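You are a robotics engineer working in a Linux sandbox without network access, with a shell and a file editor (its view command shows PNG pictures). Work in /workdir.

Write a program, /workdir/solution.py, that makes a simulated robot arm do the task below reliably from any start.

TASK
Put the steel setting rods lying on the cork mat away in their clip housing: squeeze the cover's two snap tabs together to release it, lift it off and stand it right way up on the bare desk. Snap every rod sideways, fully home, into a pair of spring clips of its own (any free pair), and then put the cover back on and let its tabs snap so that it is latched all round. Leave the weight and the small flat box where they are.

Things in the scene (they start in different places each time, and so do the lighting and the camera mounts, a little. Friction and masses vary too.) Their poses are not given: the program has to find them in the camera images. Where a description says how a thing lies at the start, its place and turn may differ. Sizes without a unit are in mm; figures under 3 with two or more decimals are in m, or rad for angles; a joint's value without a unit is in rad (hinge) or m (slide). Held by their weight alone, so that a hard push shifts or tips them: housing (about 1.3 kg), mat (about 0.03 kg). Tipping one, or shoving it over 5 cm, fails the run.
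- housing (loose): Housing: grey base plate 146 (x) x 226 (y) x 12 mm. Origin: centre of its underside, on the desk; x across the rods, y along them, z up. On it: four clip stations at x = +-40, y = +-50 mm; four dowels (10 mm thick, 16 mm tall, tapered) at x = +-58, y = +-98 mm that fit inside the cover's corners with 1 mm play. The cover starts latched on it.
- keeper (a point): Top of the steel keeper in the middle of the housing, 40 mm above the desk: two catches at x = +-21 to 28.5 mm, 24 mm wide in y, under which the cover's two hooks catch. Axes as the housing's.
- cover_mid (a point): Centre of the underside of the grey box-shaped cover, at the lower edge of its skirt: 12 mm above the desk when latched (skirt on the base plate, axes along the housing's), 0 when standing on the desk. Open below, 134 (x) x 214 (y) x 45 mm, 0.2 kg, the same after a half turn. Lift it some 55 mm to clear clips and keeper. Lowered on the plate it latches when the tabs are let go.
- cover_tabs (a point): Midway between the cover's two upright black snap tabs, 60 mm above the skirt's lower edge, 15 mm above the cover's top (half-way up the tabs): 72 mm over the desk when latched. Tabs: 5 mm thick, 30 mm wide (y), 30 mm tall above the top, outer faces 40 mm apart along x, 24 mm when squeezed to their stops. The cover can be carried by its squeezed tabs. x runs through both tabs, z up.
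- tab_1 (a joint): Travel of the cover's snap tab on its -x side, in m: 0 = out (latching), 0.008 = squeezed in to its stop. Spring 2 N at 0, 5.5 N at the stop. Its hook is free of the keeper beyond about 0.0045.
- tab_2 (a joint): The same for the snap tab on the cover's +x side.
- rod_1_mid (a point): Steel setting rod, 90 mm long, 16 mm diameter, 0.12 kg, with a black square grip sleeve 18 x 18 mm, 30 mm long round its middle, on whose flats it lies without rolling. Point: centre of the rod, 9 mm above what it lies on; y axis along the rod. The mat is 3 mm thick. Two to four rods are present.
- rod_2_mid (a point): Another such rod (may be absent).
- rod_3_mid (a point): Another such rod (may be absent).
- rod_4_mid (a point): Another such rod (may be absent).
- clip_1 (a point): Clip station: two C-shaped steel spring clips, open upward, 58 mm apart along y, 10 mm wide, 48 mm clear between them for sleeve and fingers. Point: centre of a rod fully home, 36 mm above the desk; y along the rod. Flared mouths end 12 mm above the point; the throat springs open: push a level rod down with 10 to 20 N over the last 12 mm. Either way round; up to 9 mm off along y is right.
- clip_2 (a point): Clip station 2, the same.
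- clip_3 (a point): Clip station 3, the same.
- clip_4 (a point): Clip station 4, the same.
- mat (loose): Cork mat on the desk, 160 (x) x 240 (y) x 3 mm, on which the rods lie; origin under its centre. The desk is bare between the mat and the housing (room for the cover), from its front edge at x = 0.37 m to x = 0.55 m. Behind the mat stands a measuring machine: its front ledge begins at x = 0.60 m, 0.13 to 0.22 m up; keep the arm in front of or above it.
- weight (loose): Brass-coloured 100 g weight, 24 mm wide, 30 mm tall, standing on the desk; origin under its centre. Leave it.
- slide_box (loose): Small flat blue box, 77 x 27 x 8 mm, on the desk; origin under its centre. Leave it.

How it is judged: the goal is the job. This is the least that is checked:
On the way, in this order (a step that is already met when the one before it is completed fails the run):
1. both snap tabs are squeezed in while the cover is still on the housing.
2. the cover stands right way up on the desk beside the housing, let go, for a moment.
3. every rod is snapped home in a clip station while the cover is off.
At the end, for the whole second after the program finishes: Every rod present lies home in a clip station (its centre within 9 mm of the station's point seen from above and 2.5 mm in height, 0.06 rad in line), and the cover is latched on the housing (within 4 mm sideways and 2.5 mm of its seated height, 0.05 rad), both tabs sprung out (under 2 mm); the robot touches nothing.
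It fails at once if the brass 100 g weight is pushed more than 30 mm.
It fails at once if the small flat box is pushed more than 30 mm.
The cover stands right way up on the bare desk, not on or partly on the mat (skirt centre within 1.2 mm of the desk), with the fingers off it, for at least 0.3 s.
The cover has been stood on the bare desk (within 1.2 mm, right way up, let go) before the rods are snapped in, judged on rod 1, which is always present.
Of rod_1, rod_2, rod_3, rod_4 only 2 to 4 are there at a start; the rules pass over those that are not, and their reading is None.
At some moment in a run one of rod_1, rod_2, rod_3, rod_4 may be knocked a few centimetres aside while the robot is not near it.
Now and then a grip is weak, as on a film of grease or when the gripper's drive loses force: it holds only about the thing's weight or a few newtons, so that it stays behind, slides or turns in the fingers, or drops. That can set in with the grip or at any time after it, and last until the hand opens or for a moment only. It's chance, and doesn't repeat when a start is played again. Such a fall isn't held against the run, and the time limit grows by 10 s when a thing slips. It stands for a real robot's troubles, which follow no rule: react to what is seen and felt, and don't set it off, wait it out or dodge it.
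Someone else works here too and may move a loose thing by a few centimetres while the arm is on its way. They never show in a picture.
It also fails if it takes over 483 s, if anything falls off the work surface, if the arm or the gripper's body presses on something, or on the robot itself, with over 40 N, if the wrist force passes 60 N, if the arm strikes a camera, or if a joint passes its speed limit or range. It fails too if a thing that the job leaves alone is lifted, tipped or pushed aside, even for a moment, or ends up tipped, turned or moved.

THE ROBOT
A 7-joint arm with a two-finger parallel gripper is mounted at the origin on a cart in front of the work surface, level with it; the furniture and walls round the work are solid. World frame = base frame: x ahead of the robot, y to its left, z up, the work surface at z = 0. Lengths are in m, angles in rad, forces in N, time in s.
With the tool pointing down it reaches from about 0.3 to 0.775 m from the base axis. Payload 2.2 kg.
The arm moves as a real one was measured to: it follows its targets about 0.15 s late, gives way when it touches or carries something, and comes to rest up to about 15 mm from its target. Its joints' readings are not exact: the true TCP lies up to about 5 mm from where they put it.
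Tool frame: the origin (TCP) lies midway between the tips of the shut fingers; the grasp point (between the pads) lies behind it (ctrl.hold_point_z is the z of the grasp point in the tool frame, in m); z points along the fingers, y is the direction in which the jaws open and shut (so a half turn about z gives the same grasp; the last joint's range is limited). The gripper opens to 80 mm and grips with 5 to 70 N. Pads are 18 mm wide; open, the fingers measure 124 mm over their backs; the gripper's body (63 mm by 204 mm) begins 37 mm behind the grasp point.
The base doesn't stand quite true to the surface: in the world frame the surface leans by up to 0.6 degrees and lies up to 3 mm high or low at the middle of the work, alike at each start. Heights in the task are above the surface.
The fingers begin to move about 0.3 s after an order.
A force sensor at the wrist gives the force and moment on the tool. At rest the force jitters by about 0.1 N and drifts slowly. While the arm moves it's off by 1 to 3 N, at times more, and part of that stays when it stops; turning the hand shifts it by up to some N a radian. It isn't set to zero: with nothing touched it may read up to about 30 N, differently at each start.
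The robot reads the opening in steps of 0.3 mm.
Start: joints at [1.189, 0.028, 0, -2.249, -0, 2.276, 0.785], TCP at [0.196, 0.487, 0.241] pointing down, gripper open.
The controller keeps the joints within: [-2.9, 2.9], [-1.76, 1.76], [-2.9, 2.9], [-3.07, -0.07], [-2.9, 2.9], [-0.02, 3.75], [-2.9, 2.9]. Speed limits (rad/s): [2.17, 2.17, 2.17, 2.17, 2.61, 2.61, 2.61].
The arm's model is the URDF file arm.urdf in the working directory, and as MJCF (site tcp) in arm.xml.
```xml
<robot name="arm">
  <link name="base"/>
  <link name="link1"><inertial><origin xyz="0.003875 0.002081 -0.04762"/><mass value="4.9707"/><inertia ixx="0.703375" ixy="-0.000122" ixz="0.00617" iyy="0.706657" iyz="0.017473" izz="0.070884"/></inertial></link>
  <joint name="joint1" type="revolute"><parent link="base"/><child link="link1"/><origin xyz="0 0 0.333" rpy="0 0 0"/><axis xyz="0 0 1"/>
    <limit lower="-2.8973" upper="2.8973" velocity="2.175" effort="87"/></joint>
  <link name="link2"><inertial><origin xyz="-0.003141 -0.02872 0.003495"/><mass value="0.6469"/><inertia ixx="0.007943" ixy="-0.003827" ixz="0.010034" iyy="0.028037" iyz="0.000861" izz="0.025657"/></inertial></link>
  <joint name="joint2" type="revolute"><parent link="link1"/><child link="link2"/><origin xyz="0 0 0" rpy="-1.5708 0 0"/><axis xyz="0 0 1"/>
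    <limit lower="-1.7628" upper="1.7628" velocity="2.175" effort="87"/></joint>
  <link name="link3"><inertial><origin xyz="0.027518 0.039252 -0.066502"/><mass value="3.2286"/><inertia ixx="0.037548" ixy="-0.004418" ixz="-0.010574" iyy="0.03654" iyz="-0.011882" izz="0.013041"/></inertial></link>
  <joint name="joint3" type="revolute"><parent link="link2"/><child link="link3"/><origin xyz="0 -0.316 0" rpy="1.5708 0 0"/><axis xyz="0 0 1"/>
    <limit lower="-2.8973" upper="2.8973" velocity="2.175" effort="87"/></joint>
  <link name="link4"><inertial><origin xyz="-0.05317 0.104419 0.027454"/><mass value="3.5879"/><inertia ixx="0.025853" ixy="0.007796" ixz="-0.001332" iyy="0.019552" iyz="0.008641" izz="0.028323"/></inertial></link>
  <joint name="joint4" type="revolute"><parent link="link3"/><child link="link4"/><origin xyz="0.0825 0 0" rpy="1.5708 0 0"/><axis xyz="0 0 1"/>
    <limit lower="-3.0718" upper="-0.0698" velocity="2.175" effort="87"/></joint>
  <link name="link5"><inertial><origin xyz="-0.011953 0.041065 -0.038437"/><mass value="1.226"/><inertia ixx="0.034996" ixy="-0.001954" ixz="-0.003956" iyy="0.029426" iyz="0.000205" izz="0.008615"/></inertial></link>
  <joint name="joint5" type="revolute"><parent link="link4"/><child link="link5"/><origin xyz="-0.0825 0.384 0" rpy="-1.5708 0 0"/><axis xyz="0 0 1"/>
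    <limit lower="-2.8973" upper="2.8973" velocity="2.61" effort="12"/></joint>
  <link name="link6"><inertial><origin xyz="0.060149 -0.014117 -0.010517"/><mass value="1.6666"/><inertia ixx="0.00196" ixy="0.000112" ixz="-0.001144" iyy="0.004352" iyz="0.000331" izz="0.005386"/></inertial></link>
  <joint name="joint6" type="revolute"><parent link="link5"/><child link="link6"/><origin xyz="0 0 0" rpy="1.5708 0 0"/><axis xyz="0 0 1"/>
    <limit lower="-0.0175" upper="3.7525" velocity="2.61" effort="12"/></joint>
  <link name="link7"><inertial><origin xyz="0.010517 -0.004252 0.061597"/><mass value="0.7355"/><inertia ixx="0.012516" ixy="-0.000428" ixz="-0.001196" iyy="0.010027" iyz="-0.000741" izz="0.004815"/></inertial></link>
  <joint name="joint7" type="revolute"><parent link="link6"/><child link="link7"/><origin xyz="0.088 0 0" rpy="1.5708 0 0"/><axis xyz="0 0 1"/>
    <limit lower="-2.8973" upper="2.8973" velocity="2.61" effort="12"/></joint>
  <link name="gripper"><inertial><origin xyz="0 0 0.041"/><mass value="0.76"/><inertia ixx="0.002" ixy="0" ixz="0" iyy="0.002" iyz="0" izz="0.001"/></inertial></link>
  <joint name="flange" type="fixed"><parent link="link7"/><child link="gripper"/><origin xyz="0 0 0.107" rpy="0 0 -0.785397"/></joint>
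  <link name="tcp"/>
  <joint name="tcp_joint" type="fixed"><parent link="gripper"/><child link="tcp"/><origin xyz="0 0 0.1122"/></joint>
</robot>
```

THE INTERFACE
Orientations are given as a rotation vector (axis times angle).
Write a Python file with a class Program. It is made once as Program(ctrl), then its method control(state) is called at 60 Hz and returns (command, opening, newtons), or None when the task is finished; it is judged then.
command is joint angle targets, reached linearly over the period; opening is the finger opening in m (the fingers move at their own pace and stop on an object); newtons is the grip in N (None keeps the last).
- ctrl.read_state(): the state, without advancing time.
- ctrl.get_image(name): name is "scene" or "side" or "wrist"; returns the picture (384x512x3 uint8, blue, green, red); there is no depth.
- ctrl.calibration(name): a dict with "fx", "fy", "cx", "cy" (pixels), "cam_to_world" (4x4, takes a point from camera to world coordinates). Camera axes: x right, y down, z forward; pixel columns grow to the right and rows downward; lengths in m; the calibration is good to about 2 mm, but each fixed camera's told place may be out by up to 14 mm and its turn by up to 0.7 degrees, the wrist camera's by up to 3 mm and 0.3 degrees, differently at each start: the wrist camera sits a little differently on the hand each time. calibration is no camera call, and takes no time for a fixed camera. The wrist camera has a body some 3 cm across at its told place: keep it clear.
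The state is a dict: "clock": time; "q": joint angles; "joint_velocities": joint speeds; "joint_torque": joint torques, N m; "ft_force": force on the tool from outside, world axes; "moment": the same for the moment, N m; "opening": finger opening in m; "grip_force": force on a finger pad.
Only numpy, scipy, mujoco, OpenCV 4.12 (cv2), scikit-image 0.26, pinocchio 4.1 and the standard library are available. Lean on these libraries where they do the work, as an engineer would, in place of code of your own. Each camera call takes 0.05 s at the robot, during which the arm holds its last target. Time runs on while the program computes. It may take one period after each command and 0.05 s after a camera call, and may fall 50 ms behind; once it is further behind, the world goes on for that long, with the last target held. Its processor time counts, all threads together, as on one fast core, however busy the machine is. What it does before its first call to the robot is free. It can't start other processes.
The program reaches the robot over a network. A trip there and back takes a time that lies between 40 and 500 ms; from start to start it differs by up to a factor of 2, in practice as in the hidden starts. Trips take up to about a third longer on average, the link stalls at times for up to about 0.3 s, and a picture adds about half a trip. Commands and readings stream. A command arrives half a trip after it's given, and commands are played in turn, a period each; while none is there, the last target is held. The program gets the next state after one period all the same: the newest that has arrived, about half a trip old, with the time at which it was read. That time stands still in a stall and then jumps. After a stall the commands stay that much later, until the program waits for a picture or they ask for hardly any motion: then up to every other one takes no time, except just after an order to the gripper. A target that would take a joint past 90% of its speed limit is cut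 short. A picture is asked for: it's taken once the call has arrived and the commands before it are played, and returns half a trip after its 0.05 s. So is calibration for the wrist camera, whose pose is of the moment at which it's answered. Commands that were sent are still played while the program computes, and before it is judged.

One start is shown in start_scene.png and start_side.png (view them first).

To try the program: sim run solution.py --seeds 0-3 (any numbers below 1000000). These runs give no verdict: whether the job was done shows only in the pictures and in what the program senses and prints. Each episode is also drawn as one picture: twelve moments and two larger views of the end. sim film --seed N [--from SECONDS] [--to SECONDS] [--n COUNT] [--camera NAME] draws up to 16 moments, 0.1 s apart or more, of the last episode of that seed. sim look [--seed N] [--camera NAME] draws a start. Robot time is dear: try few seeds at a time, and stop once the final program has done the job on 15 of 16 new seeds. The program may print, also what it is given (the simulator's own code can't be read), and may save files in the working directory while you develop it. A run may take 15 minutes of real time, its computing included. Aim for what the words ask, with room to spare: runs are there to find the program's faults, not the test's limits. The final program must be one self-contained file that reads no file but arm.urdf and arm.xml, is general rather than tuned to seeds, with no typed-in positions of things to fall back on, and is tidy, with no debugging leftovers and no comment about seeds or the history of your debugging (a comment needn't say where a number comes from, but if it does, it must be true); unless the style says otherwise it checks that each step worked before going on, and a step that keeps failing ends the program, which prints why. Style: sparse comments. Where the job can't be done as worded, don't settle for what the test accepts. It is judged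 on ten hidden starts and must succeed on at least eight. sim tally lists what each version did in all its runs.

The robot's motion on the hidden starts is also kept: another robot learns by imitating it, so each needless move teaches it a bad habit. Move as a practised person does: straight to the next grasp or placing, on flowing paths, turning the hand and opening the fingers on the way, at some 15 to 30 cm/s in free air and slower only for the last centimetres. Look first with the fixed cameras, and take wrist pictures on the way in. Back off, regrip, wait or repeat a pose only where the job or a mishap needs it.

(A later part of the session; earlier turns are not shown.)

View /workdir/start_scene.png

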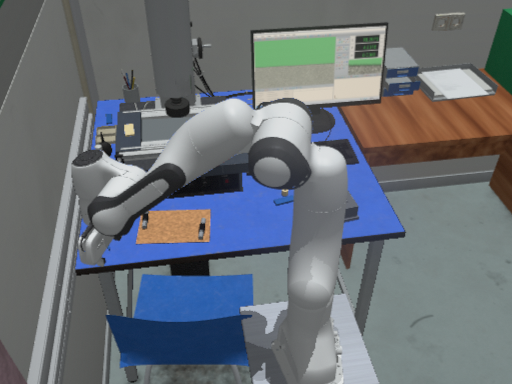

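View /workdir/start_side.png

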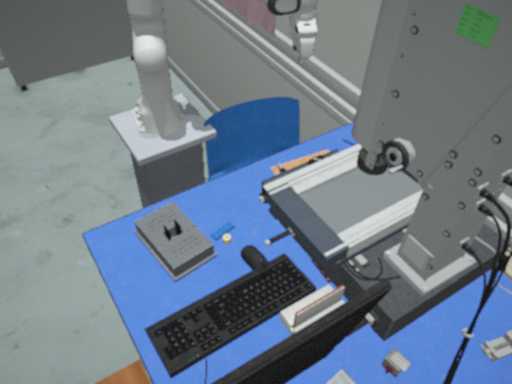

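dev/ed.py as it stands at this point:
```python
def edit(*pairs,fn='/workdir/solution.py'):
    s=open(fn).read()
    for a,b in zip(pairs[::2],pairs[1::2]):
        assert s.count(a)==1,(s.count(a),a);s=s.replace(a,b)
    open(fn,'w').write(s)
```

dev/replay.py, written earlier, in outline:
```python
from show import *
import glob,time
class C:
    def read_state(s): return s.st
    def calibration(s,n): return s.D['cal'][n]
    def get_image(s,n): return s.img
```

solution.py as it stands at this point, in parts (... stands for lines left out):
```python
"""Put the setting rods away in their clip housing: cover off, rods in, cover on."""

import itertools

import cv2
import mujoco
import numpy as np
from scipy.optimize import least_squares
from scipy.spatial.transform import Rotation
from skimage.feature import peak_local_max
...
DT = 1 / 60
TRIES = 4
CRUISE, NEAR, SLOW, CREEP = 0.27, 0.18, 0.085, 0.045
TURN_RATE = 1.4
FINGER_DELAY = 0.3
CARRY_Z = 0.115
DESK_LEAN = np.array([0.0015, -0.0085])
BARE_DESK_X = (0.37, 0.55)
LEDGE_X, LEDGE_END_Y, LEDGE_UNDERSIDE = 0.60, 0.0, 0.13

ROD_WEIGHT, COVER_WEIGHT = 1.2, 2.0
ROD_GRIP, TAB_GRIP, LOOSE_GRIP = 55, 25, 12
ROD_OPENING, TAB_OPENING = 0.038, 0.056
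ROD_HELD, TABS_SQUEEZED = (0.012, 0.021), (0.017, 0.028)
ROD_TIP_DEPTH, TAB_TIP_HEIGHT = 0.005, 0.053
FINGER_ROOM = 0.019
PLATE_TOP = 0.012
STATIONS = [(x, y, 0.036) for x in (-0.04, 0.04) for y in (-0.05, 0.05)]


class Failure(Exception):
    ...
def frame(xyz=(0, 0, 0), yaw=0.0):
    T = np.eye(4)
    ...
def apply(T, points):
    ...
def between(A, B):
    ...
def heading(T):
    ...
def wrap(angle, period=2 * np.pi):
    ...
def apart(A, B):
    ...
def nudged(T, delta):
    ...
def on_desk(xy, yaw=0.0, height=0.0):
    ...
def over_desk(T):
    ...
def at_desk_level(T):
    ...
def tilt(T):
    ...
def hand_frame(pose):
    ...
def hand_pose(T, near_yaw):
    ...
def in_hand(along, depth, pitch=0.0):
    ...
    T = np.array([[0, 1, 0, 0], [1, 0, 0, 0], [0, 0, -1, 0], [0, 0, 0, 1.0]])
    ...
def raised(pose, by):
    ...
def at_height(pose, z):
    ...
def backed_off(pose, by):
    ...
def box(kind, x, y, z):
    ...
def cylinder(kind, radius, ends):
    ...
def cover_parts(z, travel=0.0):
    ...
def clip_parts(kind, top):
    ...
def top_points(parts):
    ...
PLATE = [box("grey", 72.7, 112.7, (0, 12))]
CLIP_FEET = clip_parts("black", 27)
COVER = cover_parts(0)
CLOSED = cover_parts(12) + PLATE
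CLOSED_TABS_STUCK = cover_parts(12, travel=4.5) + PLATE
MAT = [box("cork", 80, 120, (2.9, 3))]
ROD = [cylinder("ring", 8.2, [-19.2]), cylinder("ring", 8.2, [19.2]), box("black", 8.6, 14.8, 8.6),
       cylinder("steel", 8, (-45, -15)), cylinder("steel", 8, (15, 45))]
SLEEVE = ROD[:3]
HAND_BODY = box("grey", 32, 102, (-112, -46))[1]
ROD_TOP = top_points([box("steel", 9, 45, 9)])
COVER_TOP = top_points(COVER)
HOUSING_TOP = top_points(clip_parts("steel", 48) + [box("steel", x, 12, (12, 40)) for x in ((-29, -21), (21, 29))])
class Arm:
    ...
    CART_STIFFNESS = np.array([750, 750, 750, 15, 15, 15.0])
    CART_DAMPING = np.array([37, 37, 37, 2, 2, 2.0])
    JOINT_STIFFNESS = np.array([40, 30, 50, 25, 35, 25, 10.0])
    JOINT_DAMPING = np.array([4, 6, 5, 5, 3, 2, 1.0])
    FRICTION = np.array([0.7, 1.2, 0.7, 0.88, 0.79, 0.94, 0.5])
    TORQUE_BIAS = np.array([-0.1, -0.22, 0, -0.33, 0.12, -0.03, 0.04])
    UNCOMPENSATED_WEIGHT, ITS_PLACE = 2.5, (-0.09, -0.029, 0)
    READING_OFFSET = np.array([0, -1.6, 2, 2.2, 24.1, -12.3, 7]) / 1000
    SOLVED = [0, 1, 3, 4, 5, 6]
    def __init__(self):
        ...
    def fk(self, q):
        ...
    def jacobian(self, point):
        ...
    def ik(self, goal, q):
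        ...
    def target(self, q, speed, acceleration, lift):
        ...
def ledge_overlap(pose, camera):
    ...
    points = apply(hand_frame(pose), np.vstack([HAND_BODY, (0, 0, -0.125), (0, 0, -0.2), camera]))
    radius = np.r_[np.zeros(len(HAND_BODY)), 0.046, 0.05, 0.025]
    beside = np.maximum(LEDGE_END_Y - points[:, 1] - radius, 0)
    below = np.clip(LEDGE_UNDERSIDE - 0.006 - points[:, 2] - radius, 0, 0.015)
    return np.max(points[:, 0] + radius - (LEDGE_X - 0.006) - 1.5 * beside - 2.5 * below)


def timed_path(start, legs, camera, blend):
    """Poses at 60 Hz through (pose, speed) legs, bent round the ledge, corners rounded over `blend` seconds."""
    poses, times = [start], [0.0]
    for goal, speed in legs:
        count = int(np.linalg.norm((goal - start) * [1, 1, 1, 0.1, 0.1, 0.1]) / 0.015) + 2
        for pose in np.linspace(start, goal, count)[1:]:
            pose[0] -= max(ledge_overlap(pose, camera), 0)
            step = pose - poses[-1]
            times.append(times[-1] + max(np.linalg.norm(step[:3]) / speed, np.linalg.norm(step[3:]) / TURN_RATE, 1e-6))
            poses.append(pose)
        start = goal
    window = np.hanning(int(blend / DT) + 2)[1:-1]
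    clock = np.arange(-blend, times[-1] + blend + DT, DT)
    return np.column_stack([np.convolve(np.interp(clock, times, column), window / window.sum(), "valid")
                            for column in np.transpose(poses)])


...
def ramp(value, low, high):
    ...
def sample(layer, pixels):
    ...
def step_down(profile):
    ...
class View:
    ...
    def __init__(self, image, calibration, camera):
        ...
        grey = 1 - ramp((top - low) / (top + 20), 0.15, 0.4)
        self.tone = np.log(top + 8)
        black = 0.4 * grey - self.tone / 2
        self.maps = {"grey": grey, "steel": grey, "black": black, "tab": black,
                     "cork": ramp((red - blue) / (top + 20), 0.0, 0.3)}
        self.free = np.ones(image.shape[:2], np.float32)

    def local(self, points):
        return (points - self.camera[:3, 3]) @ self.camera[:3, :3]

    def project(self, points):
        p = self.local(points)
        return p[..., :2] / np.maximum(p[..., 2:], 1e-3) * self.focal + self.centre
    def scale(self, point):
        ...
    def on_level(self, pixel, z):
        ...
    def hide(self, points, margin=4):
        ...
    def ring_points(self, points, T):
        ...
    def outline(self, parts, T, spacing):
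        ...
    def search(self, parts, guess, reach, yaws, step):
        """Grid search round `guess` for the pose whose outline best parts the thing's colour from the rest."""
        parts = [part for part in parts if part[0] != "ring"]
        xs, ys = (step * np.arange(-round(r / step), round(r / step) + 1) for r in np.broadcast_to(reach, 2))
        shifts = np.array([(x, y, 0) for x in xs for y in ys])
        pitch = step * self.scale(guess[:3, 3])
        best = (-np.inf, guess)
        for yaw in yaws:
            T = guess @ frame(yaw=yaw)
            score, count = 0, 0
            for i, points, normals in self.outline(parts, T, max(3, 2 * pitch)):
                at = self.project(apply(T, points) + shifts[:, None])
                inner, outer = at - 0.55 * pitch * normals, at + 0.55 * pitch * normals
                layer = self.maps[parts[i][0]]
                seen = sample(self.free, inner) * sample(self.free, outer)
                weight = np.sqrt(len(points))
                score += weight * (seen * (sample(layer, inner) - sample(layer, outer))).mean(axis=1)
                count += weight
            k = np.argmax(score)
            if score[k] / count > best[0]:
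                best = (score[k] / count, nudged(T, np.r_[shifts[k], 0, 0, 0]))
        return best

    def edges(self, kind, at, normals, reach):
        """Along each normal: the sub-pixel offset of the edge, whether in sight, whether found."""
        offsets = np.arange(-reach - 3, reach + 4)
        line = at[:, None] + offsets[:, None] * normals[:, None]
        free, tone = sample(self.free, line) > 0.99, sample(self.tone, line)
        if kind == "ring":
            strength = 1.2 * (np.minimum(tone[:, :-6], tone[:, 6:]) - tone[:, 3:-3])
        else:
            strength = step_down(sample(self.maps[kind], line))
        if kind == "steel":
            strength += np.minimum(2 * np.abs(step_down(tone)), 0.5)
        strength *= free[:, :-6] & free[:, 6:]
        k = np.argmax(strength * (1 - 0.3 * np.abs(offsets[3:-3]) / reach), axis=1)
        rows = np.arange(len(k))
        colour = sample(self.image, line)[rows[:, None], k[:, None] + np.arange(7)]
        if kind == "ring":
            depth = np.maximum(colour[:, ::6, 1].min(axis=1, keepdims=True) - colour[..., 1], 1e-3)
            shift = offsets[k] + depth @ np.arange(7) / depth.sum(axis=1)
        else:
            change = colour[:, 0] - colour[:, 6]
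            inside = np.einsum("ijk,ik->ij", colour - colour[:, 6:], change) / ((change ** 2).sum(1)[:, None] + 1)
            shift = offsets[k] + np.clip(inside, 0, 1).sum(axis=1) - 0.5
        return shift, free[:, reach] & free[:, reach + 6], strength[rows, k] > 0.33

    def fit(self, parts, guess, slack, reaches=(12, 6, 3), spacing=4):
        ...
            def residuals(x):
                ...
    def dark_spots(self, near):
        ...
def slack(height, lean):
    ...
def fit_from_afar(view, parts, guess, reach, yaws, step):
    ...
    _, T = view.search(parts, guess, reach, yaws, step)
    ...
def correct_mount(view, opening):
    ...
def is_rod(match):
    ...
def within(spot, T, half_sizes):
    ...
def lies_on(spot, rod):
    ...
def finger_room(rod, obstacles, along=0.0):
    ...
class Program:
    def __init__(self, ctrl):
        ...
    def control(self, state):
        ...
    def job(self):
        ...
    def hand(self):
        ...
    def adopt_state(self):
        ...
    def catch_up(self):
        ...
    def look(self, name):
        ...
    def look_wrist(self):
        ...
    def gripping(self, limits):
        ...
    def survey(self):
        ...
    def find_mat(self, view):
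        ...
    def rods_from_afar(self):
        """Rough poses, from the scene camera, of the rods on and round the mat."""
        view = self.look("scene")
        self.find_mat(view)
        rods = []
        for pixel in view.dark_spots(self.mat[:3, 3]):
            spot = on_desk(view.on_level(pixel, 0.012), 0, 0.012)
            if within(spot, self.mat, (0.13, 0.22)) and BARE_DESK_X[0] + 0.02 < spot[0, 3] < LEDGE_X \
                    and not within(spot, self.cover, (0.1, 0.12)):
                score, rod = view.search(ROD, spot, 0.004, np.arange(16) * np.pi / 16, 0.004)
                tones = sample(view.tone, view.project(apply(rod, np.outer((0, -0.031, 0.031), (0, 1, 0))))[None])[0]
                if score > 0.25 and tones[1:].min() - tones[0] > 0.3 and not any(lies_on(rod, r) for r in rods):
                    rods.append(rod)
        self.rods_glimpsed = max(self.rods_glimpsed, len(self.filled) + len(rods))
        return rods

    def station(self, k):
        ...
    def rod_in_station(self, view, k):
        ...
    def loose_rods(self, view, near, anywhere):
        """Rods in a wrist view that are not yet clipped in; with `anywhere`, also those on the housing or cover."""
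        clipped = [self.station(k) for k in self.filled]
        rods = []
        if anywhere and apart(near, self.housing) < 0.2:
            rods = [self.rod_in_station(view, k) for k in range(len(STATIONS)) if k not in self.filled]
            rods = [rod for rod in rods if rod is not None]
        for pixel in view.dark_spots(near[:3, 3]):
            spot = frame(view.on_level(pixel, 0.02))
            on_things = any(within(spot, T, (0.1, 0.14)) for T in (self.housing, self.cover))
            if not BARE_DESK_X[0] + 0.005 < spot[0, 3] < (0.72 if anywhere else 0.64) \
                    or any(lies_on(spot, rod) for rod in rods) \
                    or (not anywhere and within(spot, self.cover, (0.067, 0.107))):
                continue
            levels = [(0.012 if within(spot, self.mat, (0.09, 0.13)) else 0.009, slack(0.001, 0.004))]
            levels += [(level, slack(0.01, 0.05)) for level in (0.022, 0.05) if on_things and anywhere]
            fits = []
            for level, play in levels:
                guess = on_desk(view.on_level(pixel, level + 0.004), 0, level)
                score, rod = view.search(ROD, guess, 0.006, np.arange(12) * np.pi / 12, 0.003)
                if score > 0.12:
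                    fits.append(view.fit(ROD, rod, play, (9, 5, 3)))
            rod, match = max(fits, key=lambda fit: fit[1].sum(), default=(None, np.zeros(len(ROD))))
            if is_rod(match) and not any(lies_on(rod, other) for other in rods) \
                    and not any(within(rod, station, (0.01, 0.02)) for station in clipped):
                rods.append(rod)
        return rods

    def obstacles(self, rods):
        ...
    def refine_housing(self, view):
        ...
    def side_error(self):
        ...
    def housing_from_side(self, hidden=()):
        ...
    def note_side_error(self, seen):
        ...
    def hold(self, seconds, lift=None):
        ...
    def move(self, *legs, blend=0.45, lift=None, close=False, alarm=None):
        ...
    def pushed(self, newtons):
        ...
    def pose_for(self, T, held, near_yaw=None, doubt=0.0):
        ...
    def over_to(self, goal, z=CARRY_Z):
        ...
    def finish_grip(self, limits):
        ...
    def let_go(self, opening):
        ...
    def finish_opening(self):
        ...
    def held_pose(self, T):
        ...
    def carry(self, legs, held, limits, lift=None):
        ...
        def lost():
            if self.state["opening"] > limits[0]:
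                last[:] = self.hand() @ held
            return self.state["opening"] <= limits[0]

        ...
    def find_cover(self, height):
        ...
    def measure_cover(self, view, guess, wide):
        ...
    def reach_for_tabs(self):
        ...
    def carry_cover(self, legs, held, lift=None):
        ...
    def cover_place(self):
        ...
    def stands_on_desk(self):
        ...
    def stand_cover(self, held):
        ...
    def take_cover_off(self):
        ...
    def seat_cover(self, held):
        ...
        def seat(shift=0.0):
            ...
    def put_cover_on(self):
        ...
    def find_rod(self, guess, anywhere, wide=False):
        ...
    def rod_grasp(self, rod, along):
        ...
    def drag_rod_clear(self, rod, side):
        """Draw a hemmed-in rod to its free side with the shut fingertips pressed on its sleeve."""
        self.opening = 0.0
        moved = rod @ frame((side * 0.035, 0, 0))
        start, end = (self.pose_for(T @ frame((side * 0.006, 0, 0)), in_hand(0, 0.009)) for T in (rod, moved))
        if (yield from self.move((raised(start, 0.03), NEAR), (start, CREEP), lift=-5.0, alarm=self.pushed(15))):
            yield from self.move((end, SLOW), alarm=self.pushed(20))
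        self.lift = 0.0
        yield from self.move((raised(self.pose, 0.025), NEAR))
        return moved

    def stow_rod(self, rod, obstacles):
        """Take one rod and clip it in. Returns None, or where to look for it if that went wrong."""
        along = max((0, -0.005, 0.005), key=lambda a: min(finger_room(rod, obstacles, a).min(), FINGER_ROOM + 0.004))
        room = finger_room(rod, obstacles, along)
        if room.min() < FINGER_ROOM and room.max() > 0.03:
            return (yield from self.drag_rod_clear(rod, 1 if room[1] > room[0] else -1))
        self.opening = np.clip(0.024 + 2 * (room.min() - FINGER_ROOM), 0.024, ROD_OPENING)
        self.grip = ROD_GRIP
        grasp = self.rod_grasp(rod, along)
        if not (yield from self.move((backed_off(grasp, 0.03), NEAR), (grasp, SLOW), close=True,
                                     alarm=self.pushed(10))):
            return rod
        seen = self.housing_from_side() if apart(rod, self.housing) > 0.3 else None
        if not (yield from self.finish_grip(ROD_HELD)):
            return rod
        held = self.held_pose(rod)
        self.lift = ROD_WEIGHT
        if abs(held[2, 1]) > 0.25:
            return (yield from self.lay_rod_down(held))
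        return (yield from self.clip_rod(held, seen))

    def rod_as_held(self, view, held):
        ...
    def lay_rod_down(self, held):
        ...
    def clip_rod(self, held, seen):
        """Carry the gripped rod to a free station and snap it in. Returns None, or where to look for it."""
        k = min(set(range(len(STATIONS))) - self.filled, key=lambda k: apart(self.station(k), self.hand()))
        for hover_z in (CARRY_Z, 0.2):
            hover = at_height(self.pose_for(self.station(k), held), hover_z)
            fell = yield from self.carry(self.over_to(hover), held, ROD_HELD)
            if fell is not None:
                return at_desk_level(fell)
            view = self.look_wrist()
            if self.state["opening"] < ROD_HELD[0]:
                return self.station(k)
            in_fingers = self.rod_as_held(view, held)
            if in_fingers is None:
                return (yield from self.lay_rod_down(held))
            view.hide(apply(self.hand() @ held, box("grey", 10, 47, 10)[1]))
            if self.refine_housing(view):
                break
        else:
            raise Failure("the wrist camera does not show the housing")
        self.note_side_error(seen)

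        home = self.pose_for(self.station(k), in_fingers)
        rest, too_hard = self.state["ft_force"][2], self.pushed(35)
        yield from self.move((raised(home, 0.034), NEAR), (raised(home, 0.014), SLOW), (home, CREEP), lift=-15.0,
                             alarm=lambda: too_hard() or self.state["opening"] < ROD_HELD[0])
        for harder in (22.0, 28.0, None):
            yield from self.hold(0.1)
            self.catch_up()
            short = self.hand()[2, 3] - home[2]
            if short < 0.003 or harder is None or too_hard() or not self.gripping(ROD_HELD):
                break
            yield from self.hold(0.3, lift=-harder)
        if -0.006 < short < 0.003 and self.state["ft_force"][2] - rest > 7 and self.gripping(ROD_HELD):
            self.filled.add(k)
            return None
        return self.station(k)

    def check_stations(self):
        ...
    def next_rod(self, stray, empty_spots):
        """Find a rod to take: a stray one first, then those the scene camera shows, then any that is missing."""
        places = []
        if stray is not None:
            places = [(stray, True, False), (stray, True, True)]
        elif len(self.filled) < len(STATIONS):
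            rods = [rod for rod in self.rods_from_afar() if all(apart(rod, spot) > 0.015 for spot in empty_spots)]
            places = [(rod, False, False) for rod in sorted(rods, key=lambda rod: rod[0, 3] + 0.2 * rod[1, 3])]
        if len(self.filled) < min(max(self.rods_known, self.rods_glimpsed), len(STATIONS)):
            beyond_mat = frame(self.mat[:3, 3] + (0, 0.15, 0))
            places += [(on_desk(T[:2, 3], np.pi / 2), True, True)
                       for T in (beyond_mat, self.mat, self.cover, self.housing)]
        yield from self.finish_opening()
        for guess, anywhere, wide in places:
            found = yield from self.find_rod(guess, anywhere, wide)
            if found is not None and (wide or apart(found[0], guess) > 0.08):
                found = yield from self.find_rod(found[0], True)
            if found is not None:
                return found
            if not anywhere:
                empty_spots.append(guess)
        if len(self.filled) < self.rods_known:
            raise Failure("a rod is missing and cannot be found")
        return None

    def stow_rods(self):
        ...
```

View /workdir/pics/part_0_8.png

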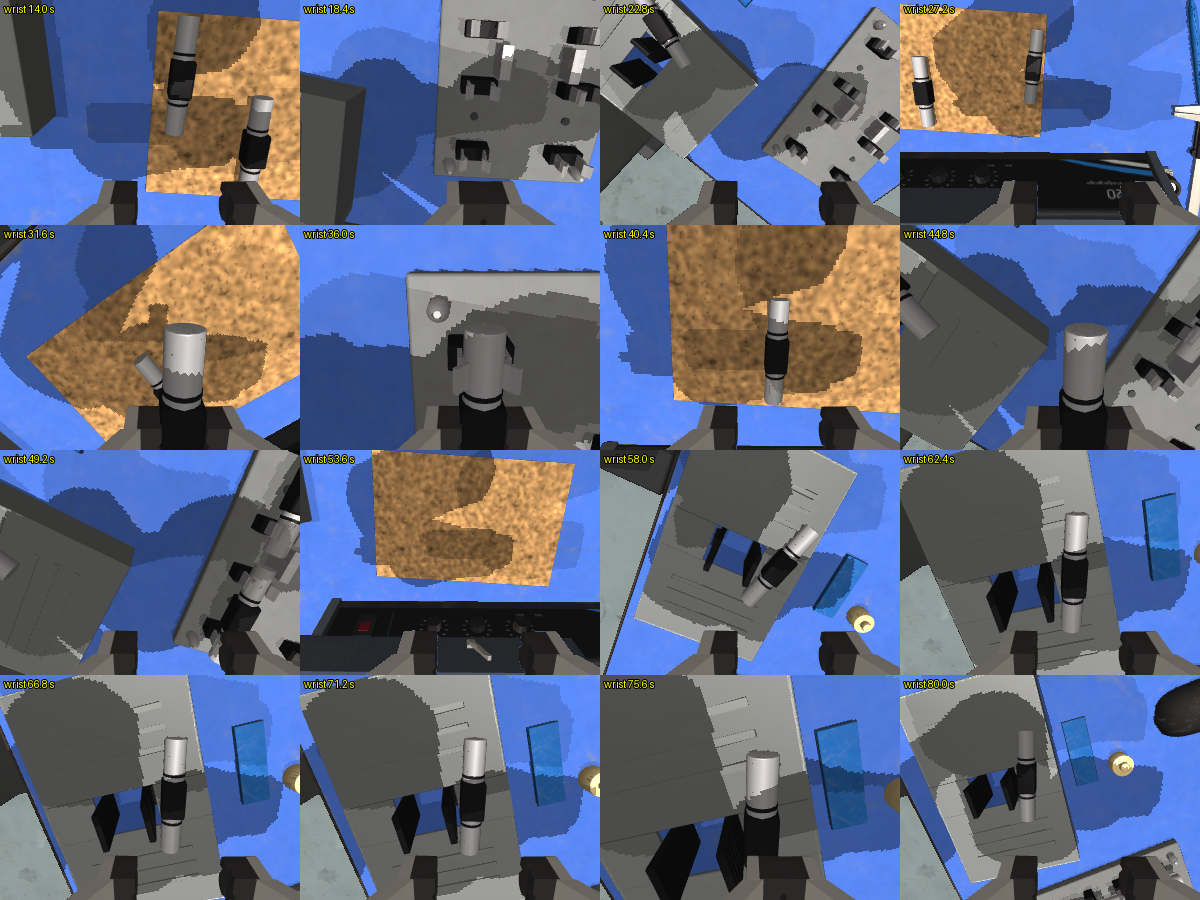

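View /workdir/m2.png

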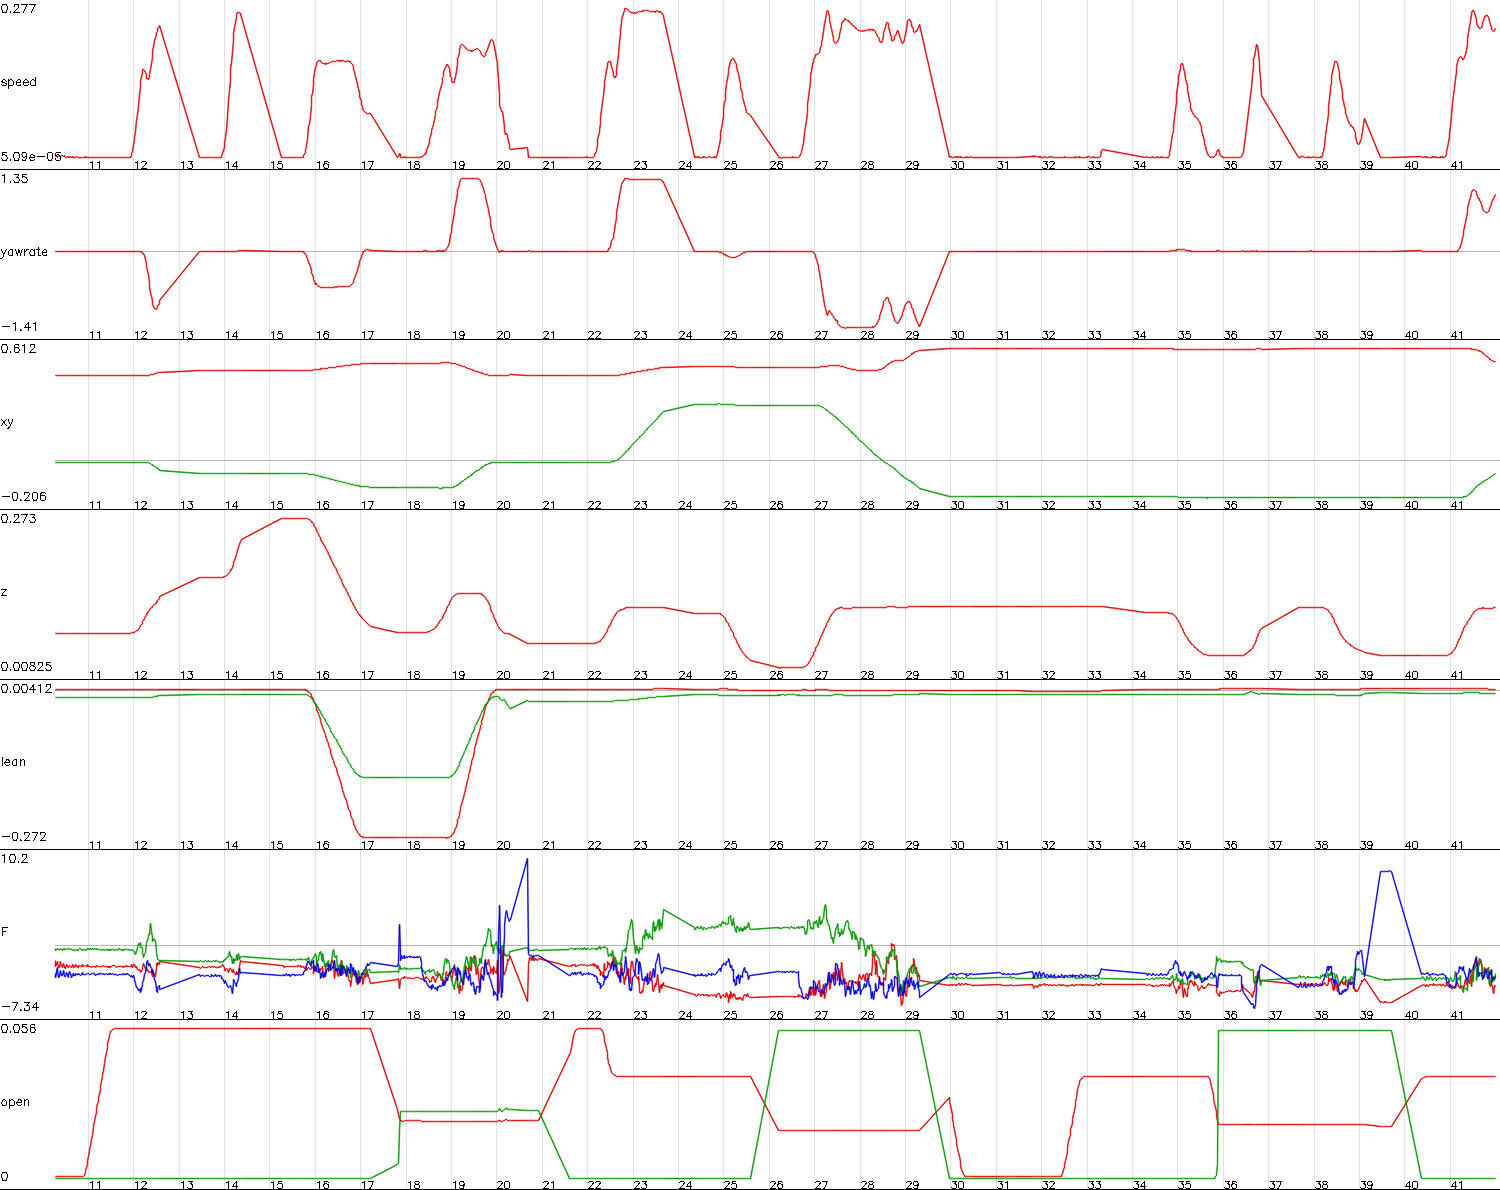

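```bash
cd /workdir/dev; python3 - <<'E'
from ed import edit
edit('''        for pose in np.linspace(start, goal, count)[1:]:
            pose[0] -= max(ledge_overlap(pose, camera), 0)
            step''','''        line = np.linspace(start, goal, count)
        line[:, 0] -= taut(np.maximum([ledge_overlap(pose, camera) for pose in line], 0))
        for pose in line[1:]:
            step''',
'''def timed_path''','''def taut(values):
    """The values with their dips filled in, as by a string stretched over them."""
    for _ in range(10 * len(values)):
        values[1:-1] = np.maximum(values[1:-1], (values[:-2] + values[2:]) / 2)
    return values


def timed_path''',
'''        parts = [part for part in parts if part[0] != "ring"]
''','',
'''                inner, outer = at - 0.55 * pitch * normals, at + 0.55 * pitch * normals
                layer = self.maps[parts[i][0]]
                seen = sample(self.free, inner) * sample(self.free, outer)
                weight = np.sqrt(len(points))
                score += weight * (seen * (sample(layer, inner) - sample(layer, outer))).mean(axis=1)
''','''                inner, outer = at - 0.55 * pitch * normals, at + 0.55 * pitch * normals
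                if parts[i][0] == "ring":
                    contrast = sample(self.thin_lines, at)
                else:
                    contrast = sample(self.maps[parts[i][0]], inner) - sample(self.maps[parts[i][0]], outer)
                weight = np.sqrt(len(points))
                score += weight * (sample(self.free, inner) * sample(self.free, outer) * contrast).mean(axis=1)
''',
'''    def local(self''','''    @functools.cached_property
    def thin_lines(self):
        lines = cv2.morphologyEx(self.tone, cv2.MORPH_BLACKHAT, np.ones((7, 7), np.uint8))
        return 0.6 * cv2.dilate(lines, np.ones((5, 5), np.uint8))

    def local(self''','import itertools','import functools\nimport itertools',
'strength[rows, k] > 0.33','strength[rows, k] > (0.15 if kind in ("black", "tab") else 0.3)',
'view.search(ROD, spot, 0.004','view.search(ROD[2:], spot, 0.004',
'''            levels = [(0.012 if within(spot, self.mat, (0.09, 0.13)) else 0.009, slack(0.001, 0.004))]
            levels += [(level, slack(0.01, 0.05)) for level in (0.022, 0.05) if on_things and anywhere]
            fits = []
            for level, play in levels:
                guess = on_desk(view.on_level(pixel, level + 0.004), 0, level)
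                score, rod = view.search(ROD, guess, 0.006, np.arange(12) * np.pi / 12, 0.003)
                if score > 0.12:
                    fits.append(view.fit(ROD, rod, play, (9, 5, 3)))
''','''            cases = [(0.012 if within(spot, self.mat, (0.09, 0.13)) else 0.009, ROD, slack(0.001, 0.004))]
            cases += [(level, SLEEVE, slack(0.01, 0.05)) for level in (0.025, 0.052) if on_things and anywhere]
            fits = []
            for level, parts, play in cases:
                guess = on_desk(view.on_level(pixel, level + 0.004), 0, level)
                score, rod = view.search(parts, guess, 0.008, np.arange(14) * np.pi / 14, 0.002)
                if score > 0.2:
                    fits.append(view.fit(ROD, rod, play, (7, 4, 3)))
''',
'''            if self.state["opening"] > limits[0]:
                last''','''            if self.state["opening"] > limits[0] and self.state["grip_force"] > 0.5:
                last''',
'''        along = max((0, -0.005, 0.005), key=lambda a: min(finger_room(rod, obstacles, a).min(), FINGER_ROOM + 0.004))
        room = finger_room(rod, obstacles, along)
        if room.min() < FINGER_ROOM and room.max() > 0.03:
''','''        along = max((0, -0.005, 0.005, -0.026, 0.026, -0.034, 0.034),
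                    key=lambda a: min(finger_room(rod, obstacles, a).min(), FINGER_ROOM + 0.003))
        room = finger_room(rod, obstacles, along)
        if room.min() < FINGER_ROOM and room.max() > 0.03 and rod[2, 3] < 0.016:
''',
'''        if not (yield from self.move((backed_off(grasp, 0.03), NEAR), (grasp, SLOW), close=True,
                                     alarm=self.pushed(10))):
''','''        speed = SLOW if room.min() > 0.03 and rod[2, 3] < 0.016 else CREEP
        if not (yield from self.move((backed_off(grasp, 0.03), NEAR), (grasp, speed), close=True,
                                     alarm=self.pushed(10))):
''',
'''        if abs(held[2, 1]) > 0.25:''','''        if abs(held[2, 1]) > 0.25 or abs(along) > 0.01:''',
'''        moved = rod @ frame((side * 0.035, 0, 0))''','''        moved = rod @ frame((side * 0.028, 0, 0))''',
'''            hover = at_height(self.pose_for(self.station(k), held), hover_z)
''','''            hover = at_height(self.pose_for(self.station(k), held), hover_z)
            ahead = hand_frame(hover)[:2, 0]
            if ahead @ (self.housing[:2, 3] - hover[:2]) > 0:
                hover[:2] -= 0.018 * ahead  # brings the plate's end out from behind the fingers
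''',
'''            places += [(on_desk(T[:2, 3], np.pi / 2), True, True)
                       for T in (beyond_mat, self.mat, self.cover, self.housing)]
''','''            areas = [self.mat, beyond_mat, self.cover, self.housing]
            if stray is not None:
                areas.sort(key=lambda T: apart(T, stray))
            places += [(on_desk(T[:2, 3], np.pi / 2), True, True) for T in areas]
''',
'''            if self.state["opening"] < ROD_HELD[0]:
                return self.station(k)
''','''            if not self.gripping(ROD_HELD):
                return self.station(k)
''','ROD_HELD, TABS_SQUEEZED = (0.012, 0.021)','ROD_HELD, TABS_SQUEEZED = (0.012, 0.023)')
E
cat > t5.py <<'E'
from replay import *
_f=View.fit;n=[0]
def fit(v,*a):
    n[0]+=1;return _f(v,*a)
View.fit=fit
D=load('1539535')
for k,near in((8,(.51,.3,.012)),(12,(.6,-.2,.03)),(15,(.53,.43,.012)),(19,(.5,-.16,.02)),(22,(.46,0,0)),(23,(.5,0,.05))):
    P=at(D,k);P.cover=on_desk((.46,-.02));v=P.look_wrist();t=time.time();n[0]=0;print(k,[(T[:3,3]*1e3,round(heading(T),2)) for T in P.loose_rods(v,frame(near),k not in(8,15))],n,round(time.time()-t,2))
P=at(D,2);v=P.look_wrist();print(v.fit(CLOSED,P.housing,slack(.002,.002))[1])
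I=[]
for r,k in(('1539535',13),('9703905',7),('1845477',7),('9674222',11)):
    D=load(r);P=at(D,k);v=P.look_wrist();P.refine_housing(v);I.append(draw(v,[(CLIP_FEET,P.housing)],1.8))
mont(I,'../m1.png',2)
import glob
for f in sorted(glob.glob('/workdir/d/r_*.pkl')):
    D=load(f[13:-4]);o=[]
    for k,(nm,i,st) in enumerate(D['pics']):
        if nm=='wrist' and k>1 and st['opening']>.03:
            P=at(D,k);h=P.hand()
            if P.cover is None:P.cover=on_desk((.46,-.02))
            if h[1,3]>.15:
                t=time.time();n[0]=0;R=P.loose_rods(P.look_wrist(),frame((*h[:2,3],.012)),False);o.append((len(R),round(min([apart(x,h) for x in R]+[1]),3).item(),n[0],round(time.time()-t,2)))
    print(o)
E
cd ..; python3 dev/t5.py
```

View /workdir/m1.png

```text
8 [(array([506.7, 297.7,  12.9]), np.float64(1.54))] [1] 0.15
12 [(array([ 606.4, -205.8,   35. ]), np.float64(1.74))] [24] 0.42
15 [(array([468. , 479. ,   8.8]), np.float64(1.5))] [1] 0.05
19 [(array([ 611.5, -204.6,   34.8]), np.float64(1.72)), (array([497.6,   4. ,  38.2]), np.float64(2.91))] [28] 1.12
22 [(array([499.4,  -4.1,  50.8]), np.float64(2.97))] [3] 0.38
23 [(array([502.5,  -6.5,  49. ]), np.float64(2.94))] [2] 0.33
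[1.  0.8 0.9 0. ]
[ WARN:0@4.329] global loadsave.cpp:1117 imwrite_ imwrite_('../m1.png'): can't open file for writing: permission denied
Traceback (most recent call last):
  File "/workdir/dev/t5.py", line 22, in <module>
    t=time.time();n[0]=0;R=P.loose_rods(P.look_wrist(),frame((*h[:2,3],.012)),False);o.append((len(R),round(min([apart(x,h) for x in R]+[1]),3).item(),n[0],round(time.time()-t,2)))
                                                                                                      ^^^^^^^^^^^^^^^^^^^^^^^^^^^^^^^^^^^^^^^^^^^^^^
AttributeError: 'int' object has no attribute 'item'
```

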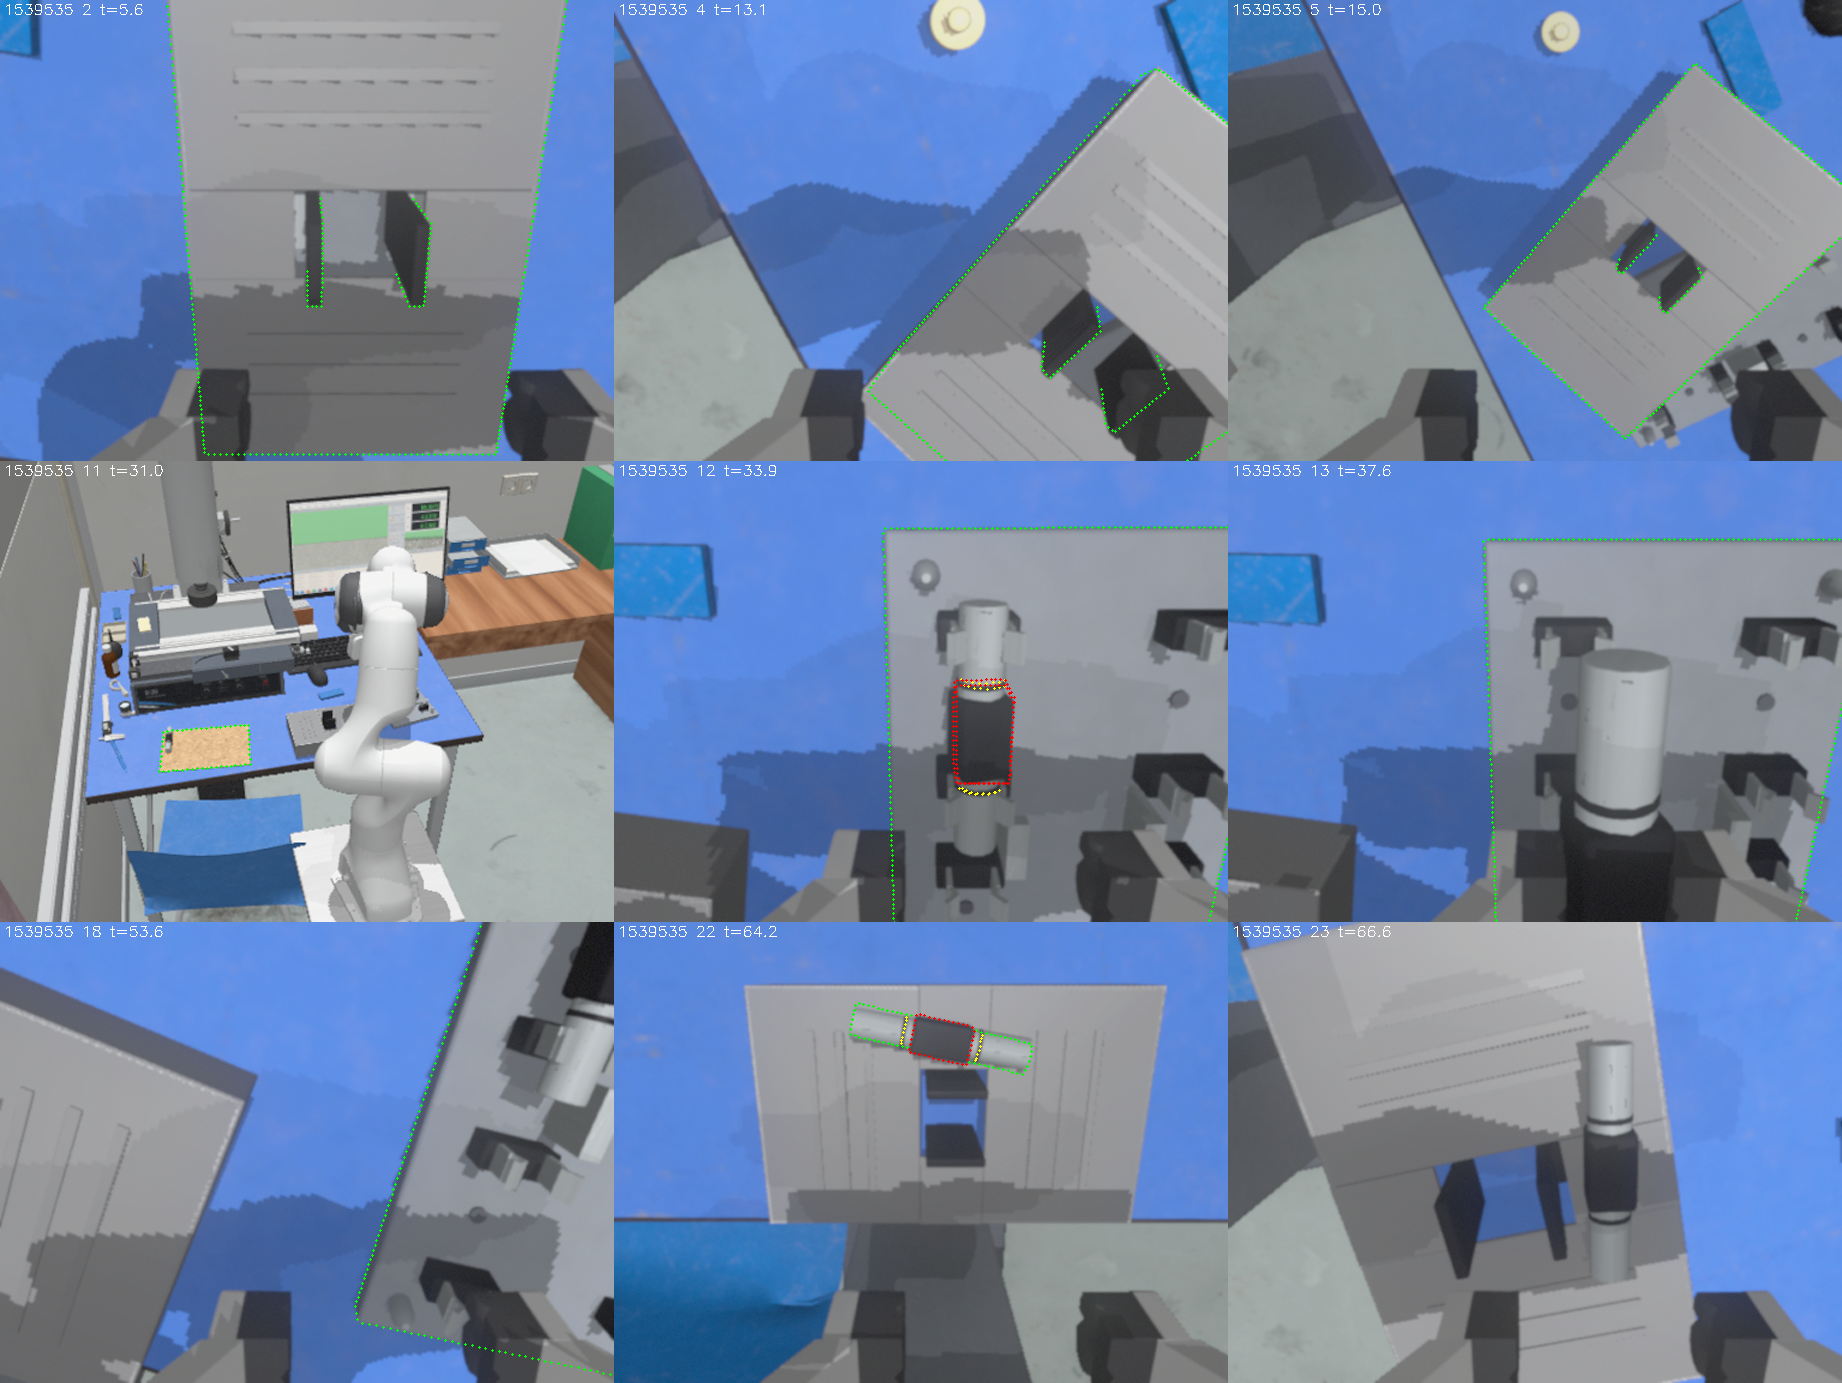

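```bash
cd /workdir/dev; python3 - <<'E'
from ed import edit
edit('''            on_things = any(within(spot, T, (0.1, 0.14)) for T in (self.housing, self.cover))
''','',
'''            cases += [(level, SLEEVE, slack(0.01, 0.05)) for level in (0.025, 0.052) if on_things and anywhere]
''','''            if anywhere and within(spot, self.cover, (0.1, 0.14)):
                cases.append((0.0545, SLEEVE, slack(0.0005, 0.01)))
            if anywhere and within(spot, self.housing, (0.1, 0.14)):
                cases += [(level, SLEEVE, slack(0.003, 0.1)) for level in (0.022, 0.036, 0.052)]
''')
edit("'../m1.png'","'m1.png'","+[1]),3).item()","+[1]),3)","o.append((len(R),round(","o.append((len(R),'%.3f'%round(",fn='t5.py')
E
cd ..; python3 dev/t5.py
```

View /workdir/m1.png

```text
8 [(array([506.7, 297.7,  12.9]), np.float64(1.54))] [1] 0.13
12 [(array([ 606.4, -205.8,   35. ]), np.float64(1.74))] [24] 0.4
15 [(array([468. , 479. ,   8.8]), np.float64(1.5))] [1] 0.06
19 [(array([ 611.6, -205.1,   33.3]), np.float64(1.71))] [29] 1.43
22 [(array([501.1,  -3.9,  54.1]), np.float64(2.92))] [2] 0.32
23 [(array([502.2,  -4. ,  54. ]), np.float64(2.94))] [1] 0.23
[1.  0.8 0.9 0. ]
[(1, '0.011', 1, 0.12), (1, '0.081', 1, 0.06), (1, '0.002', 1, 0.06), (0, '1.000', 0, 0.12), (0, '1.000', 0, 0.11)]
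[(2, '0.011', 2, 0.15), (2, '0.001', 2, 0.25), (2, '0.009', 2, 0.14), (1, '0.009', 1, 0.14), (1, '0.008', 1, 0.18)]
[(1, '0.013', 1, 0.14), (2, '0.003', 2, 0.19), (2, '0.011', 2, 0.18), (1, '0.001', 1, 0.1), (1, '0.001', 1, 0.09), (1, '0.001', 1, 0.09), (1, '0.001', 1, 0.1), (1, '0.001', 1, 0.09), (1, '0.013', 1, 0.09)]
[(2, '0.032', 2, 0.21), (2, '0.033', 2, 0.11), (1, '0.015', 1, 0.06)]
[(1, '0.016', 1, 0.17), (2, '0.014', 2, 0.26), (1, '0.014', 1, 0.12)]
[(3, '0.018', 3, 0.31), (3, '0.015', 3, 0.18), (1, '0.015', 1, 0.21), (1, '0.016', 1, 0.08), (1, '0.005', 1, 0.11), (0, '1.000', 0, 0.09)]
[(1, '0.013', 1, 0.1), (1, '0.004', 1, 0.09), (1, '0.001', 1, 0.1)]
[(3, '0.012', 3, 0.23), (3, '0.013', 3, 0.18), (1, '0.013', 1, 0.19), (1, '0.176', 1, 0.3), (1, '0.000', 1, 0.09)]
[(2, '0.008', 3, 0.14), (1, '0.009', 1, 0.11), (1, '0.009', 1, 0.08)]
```

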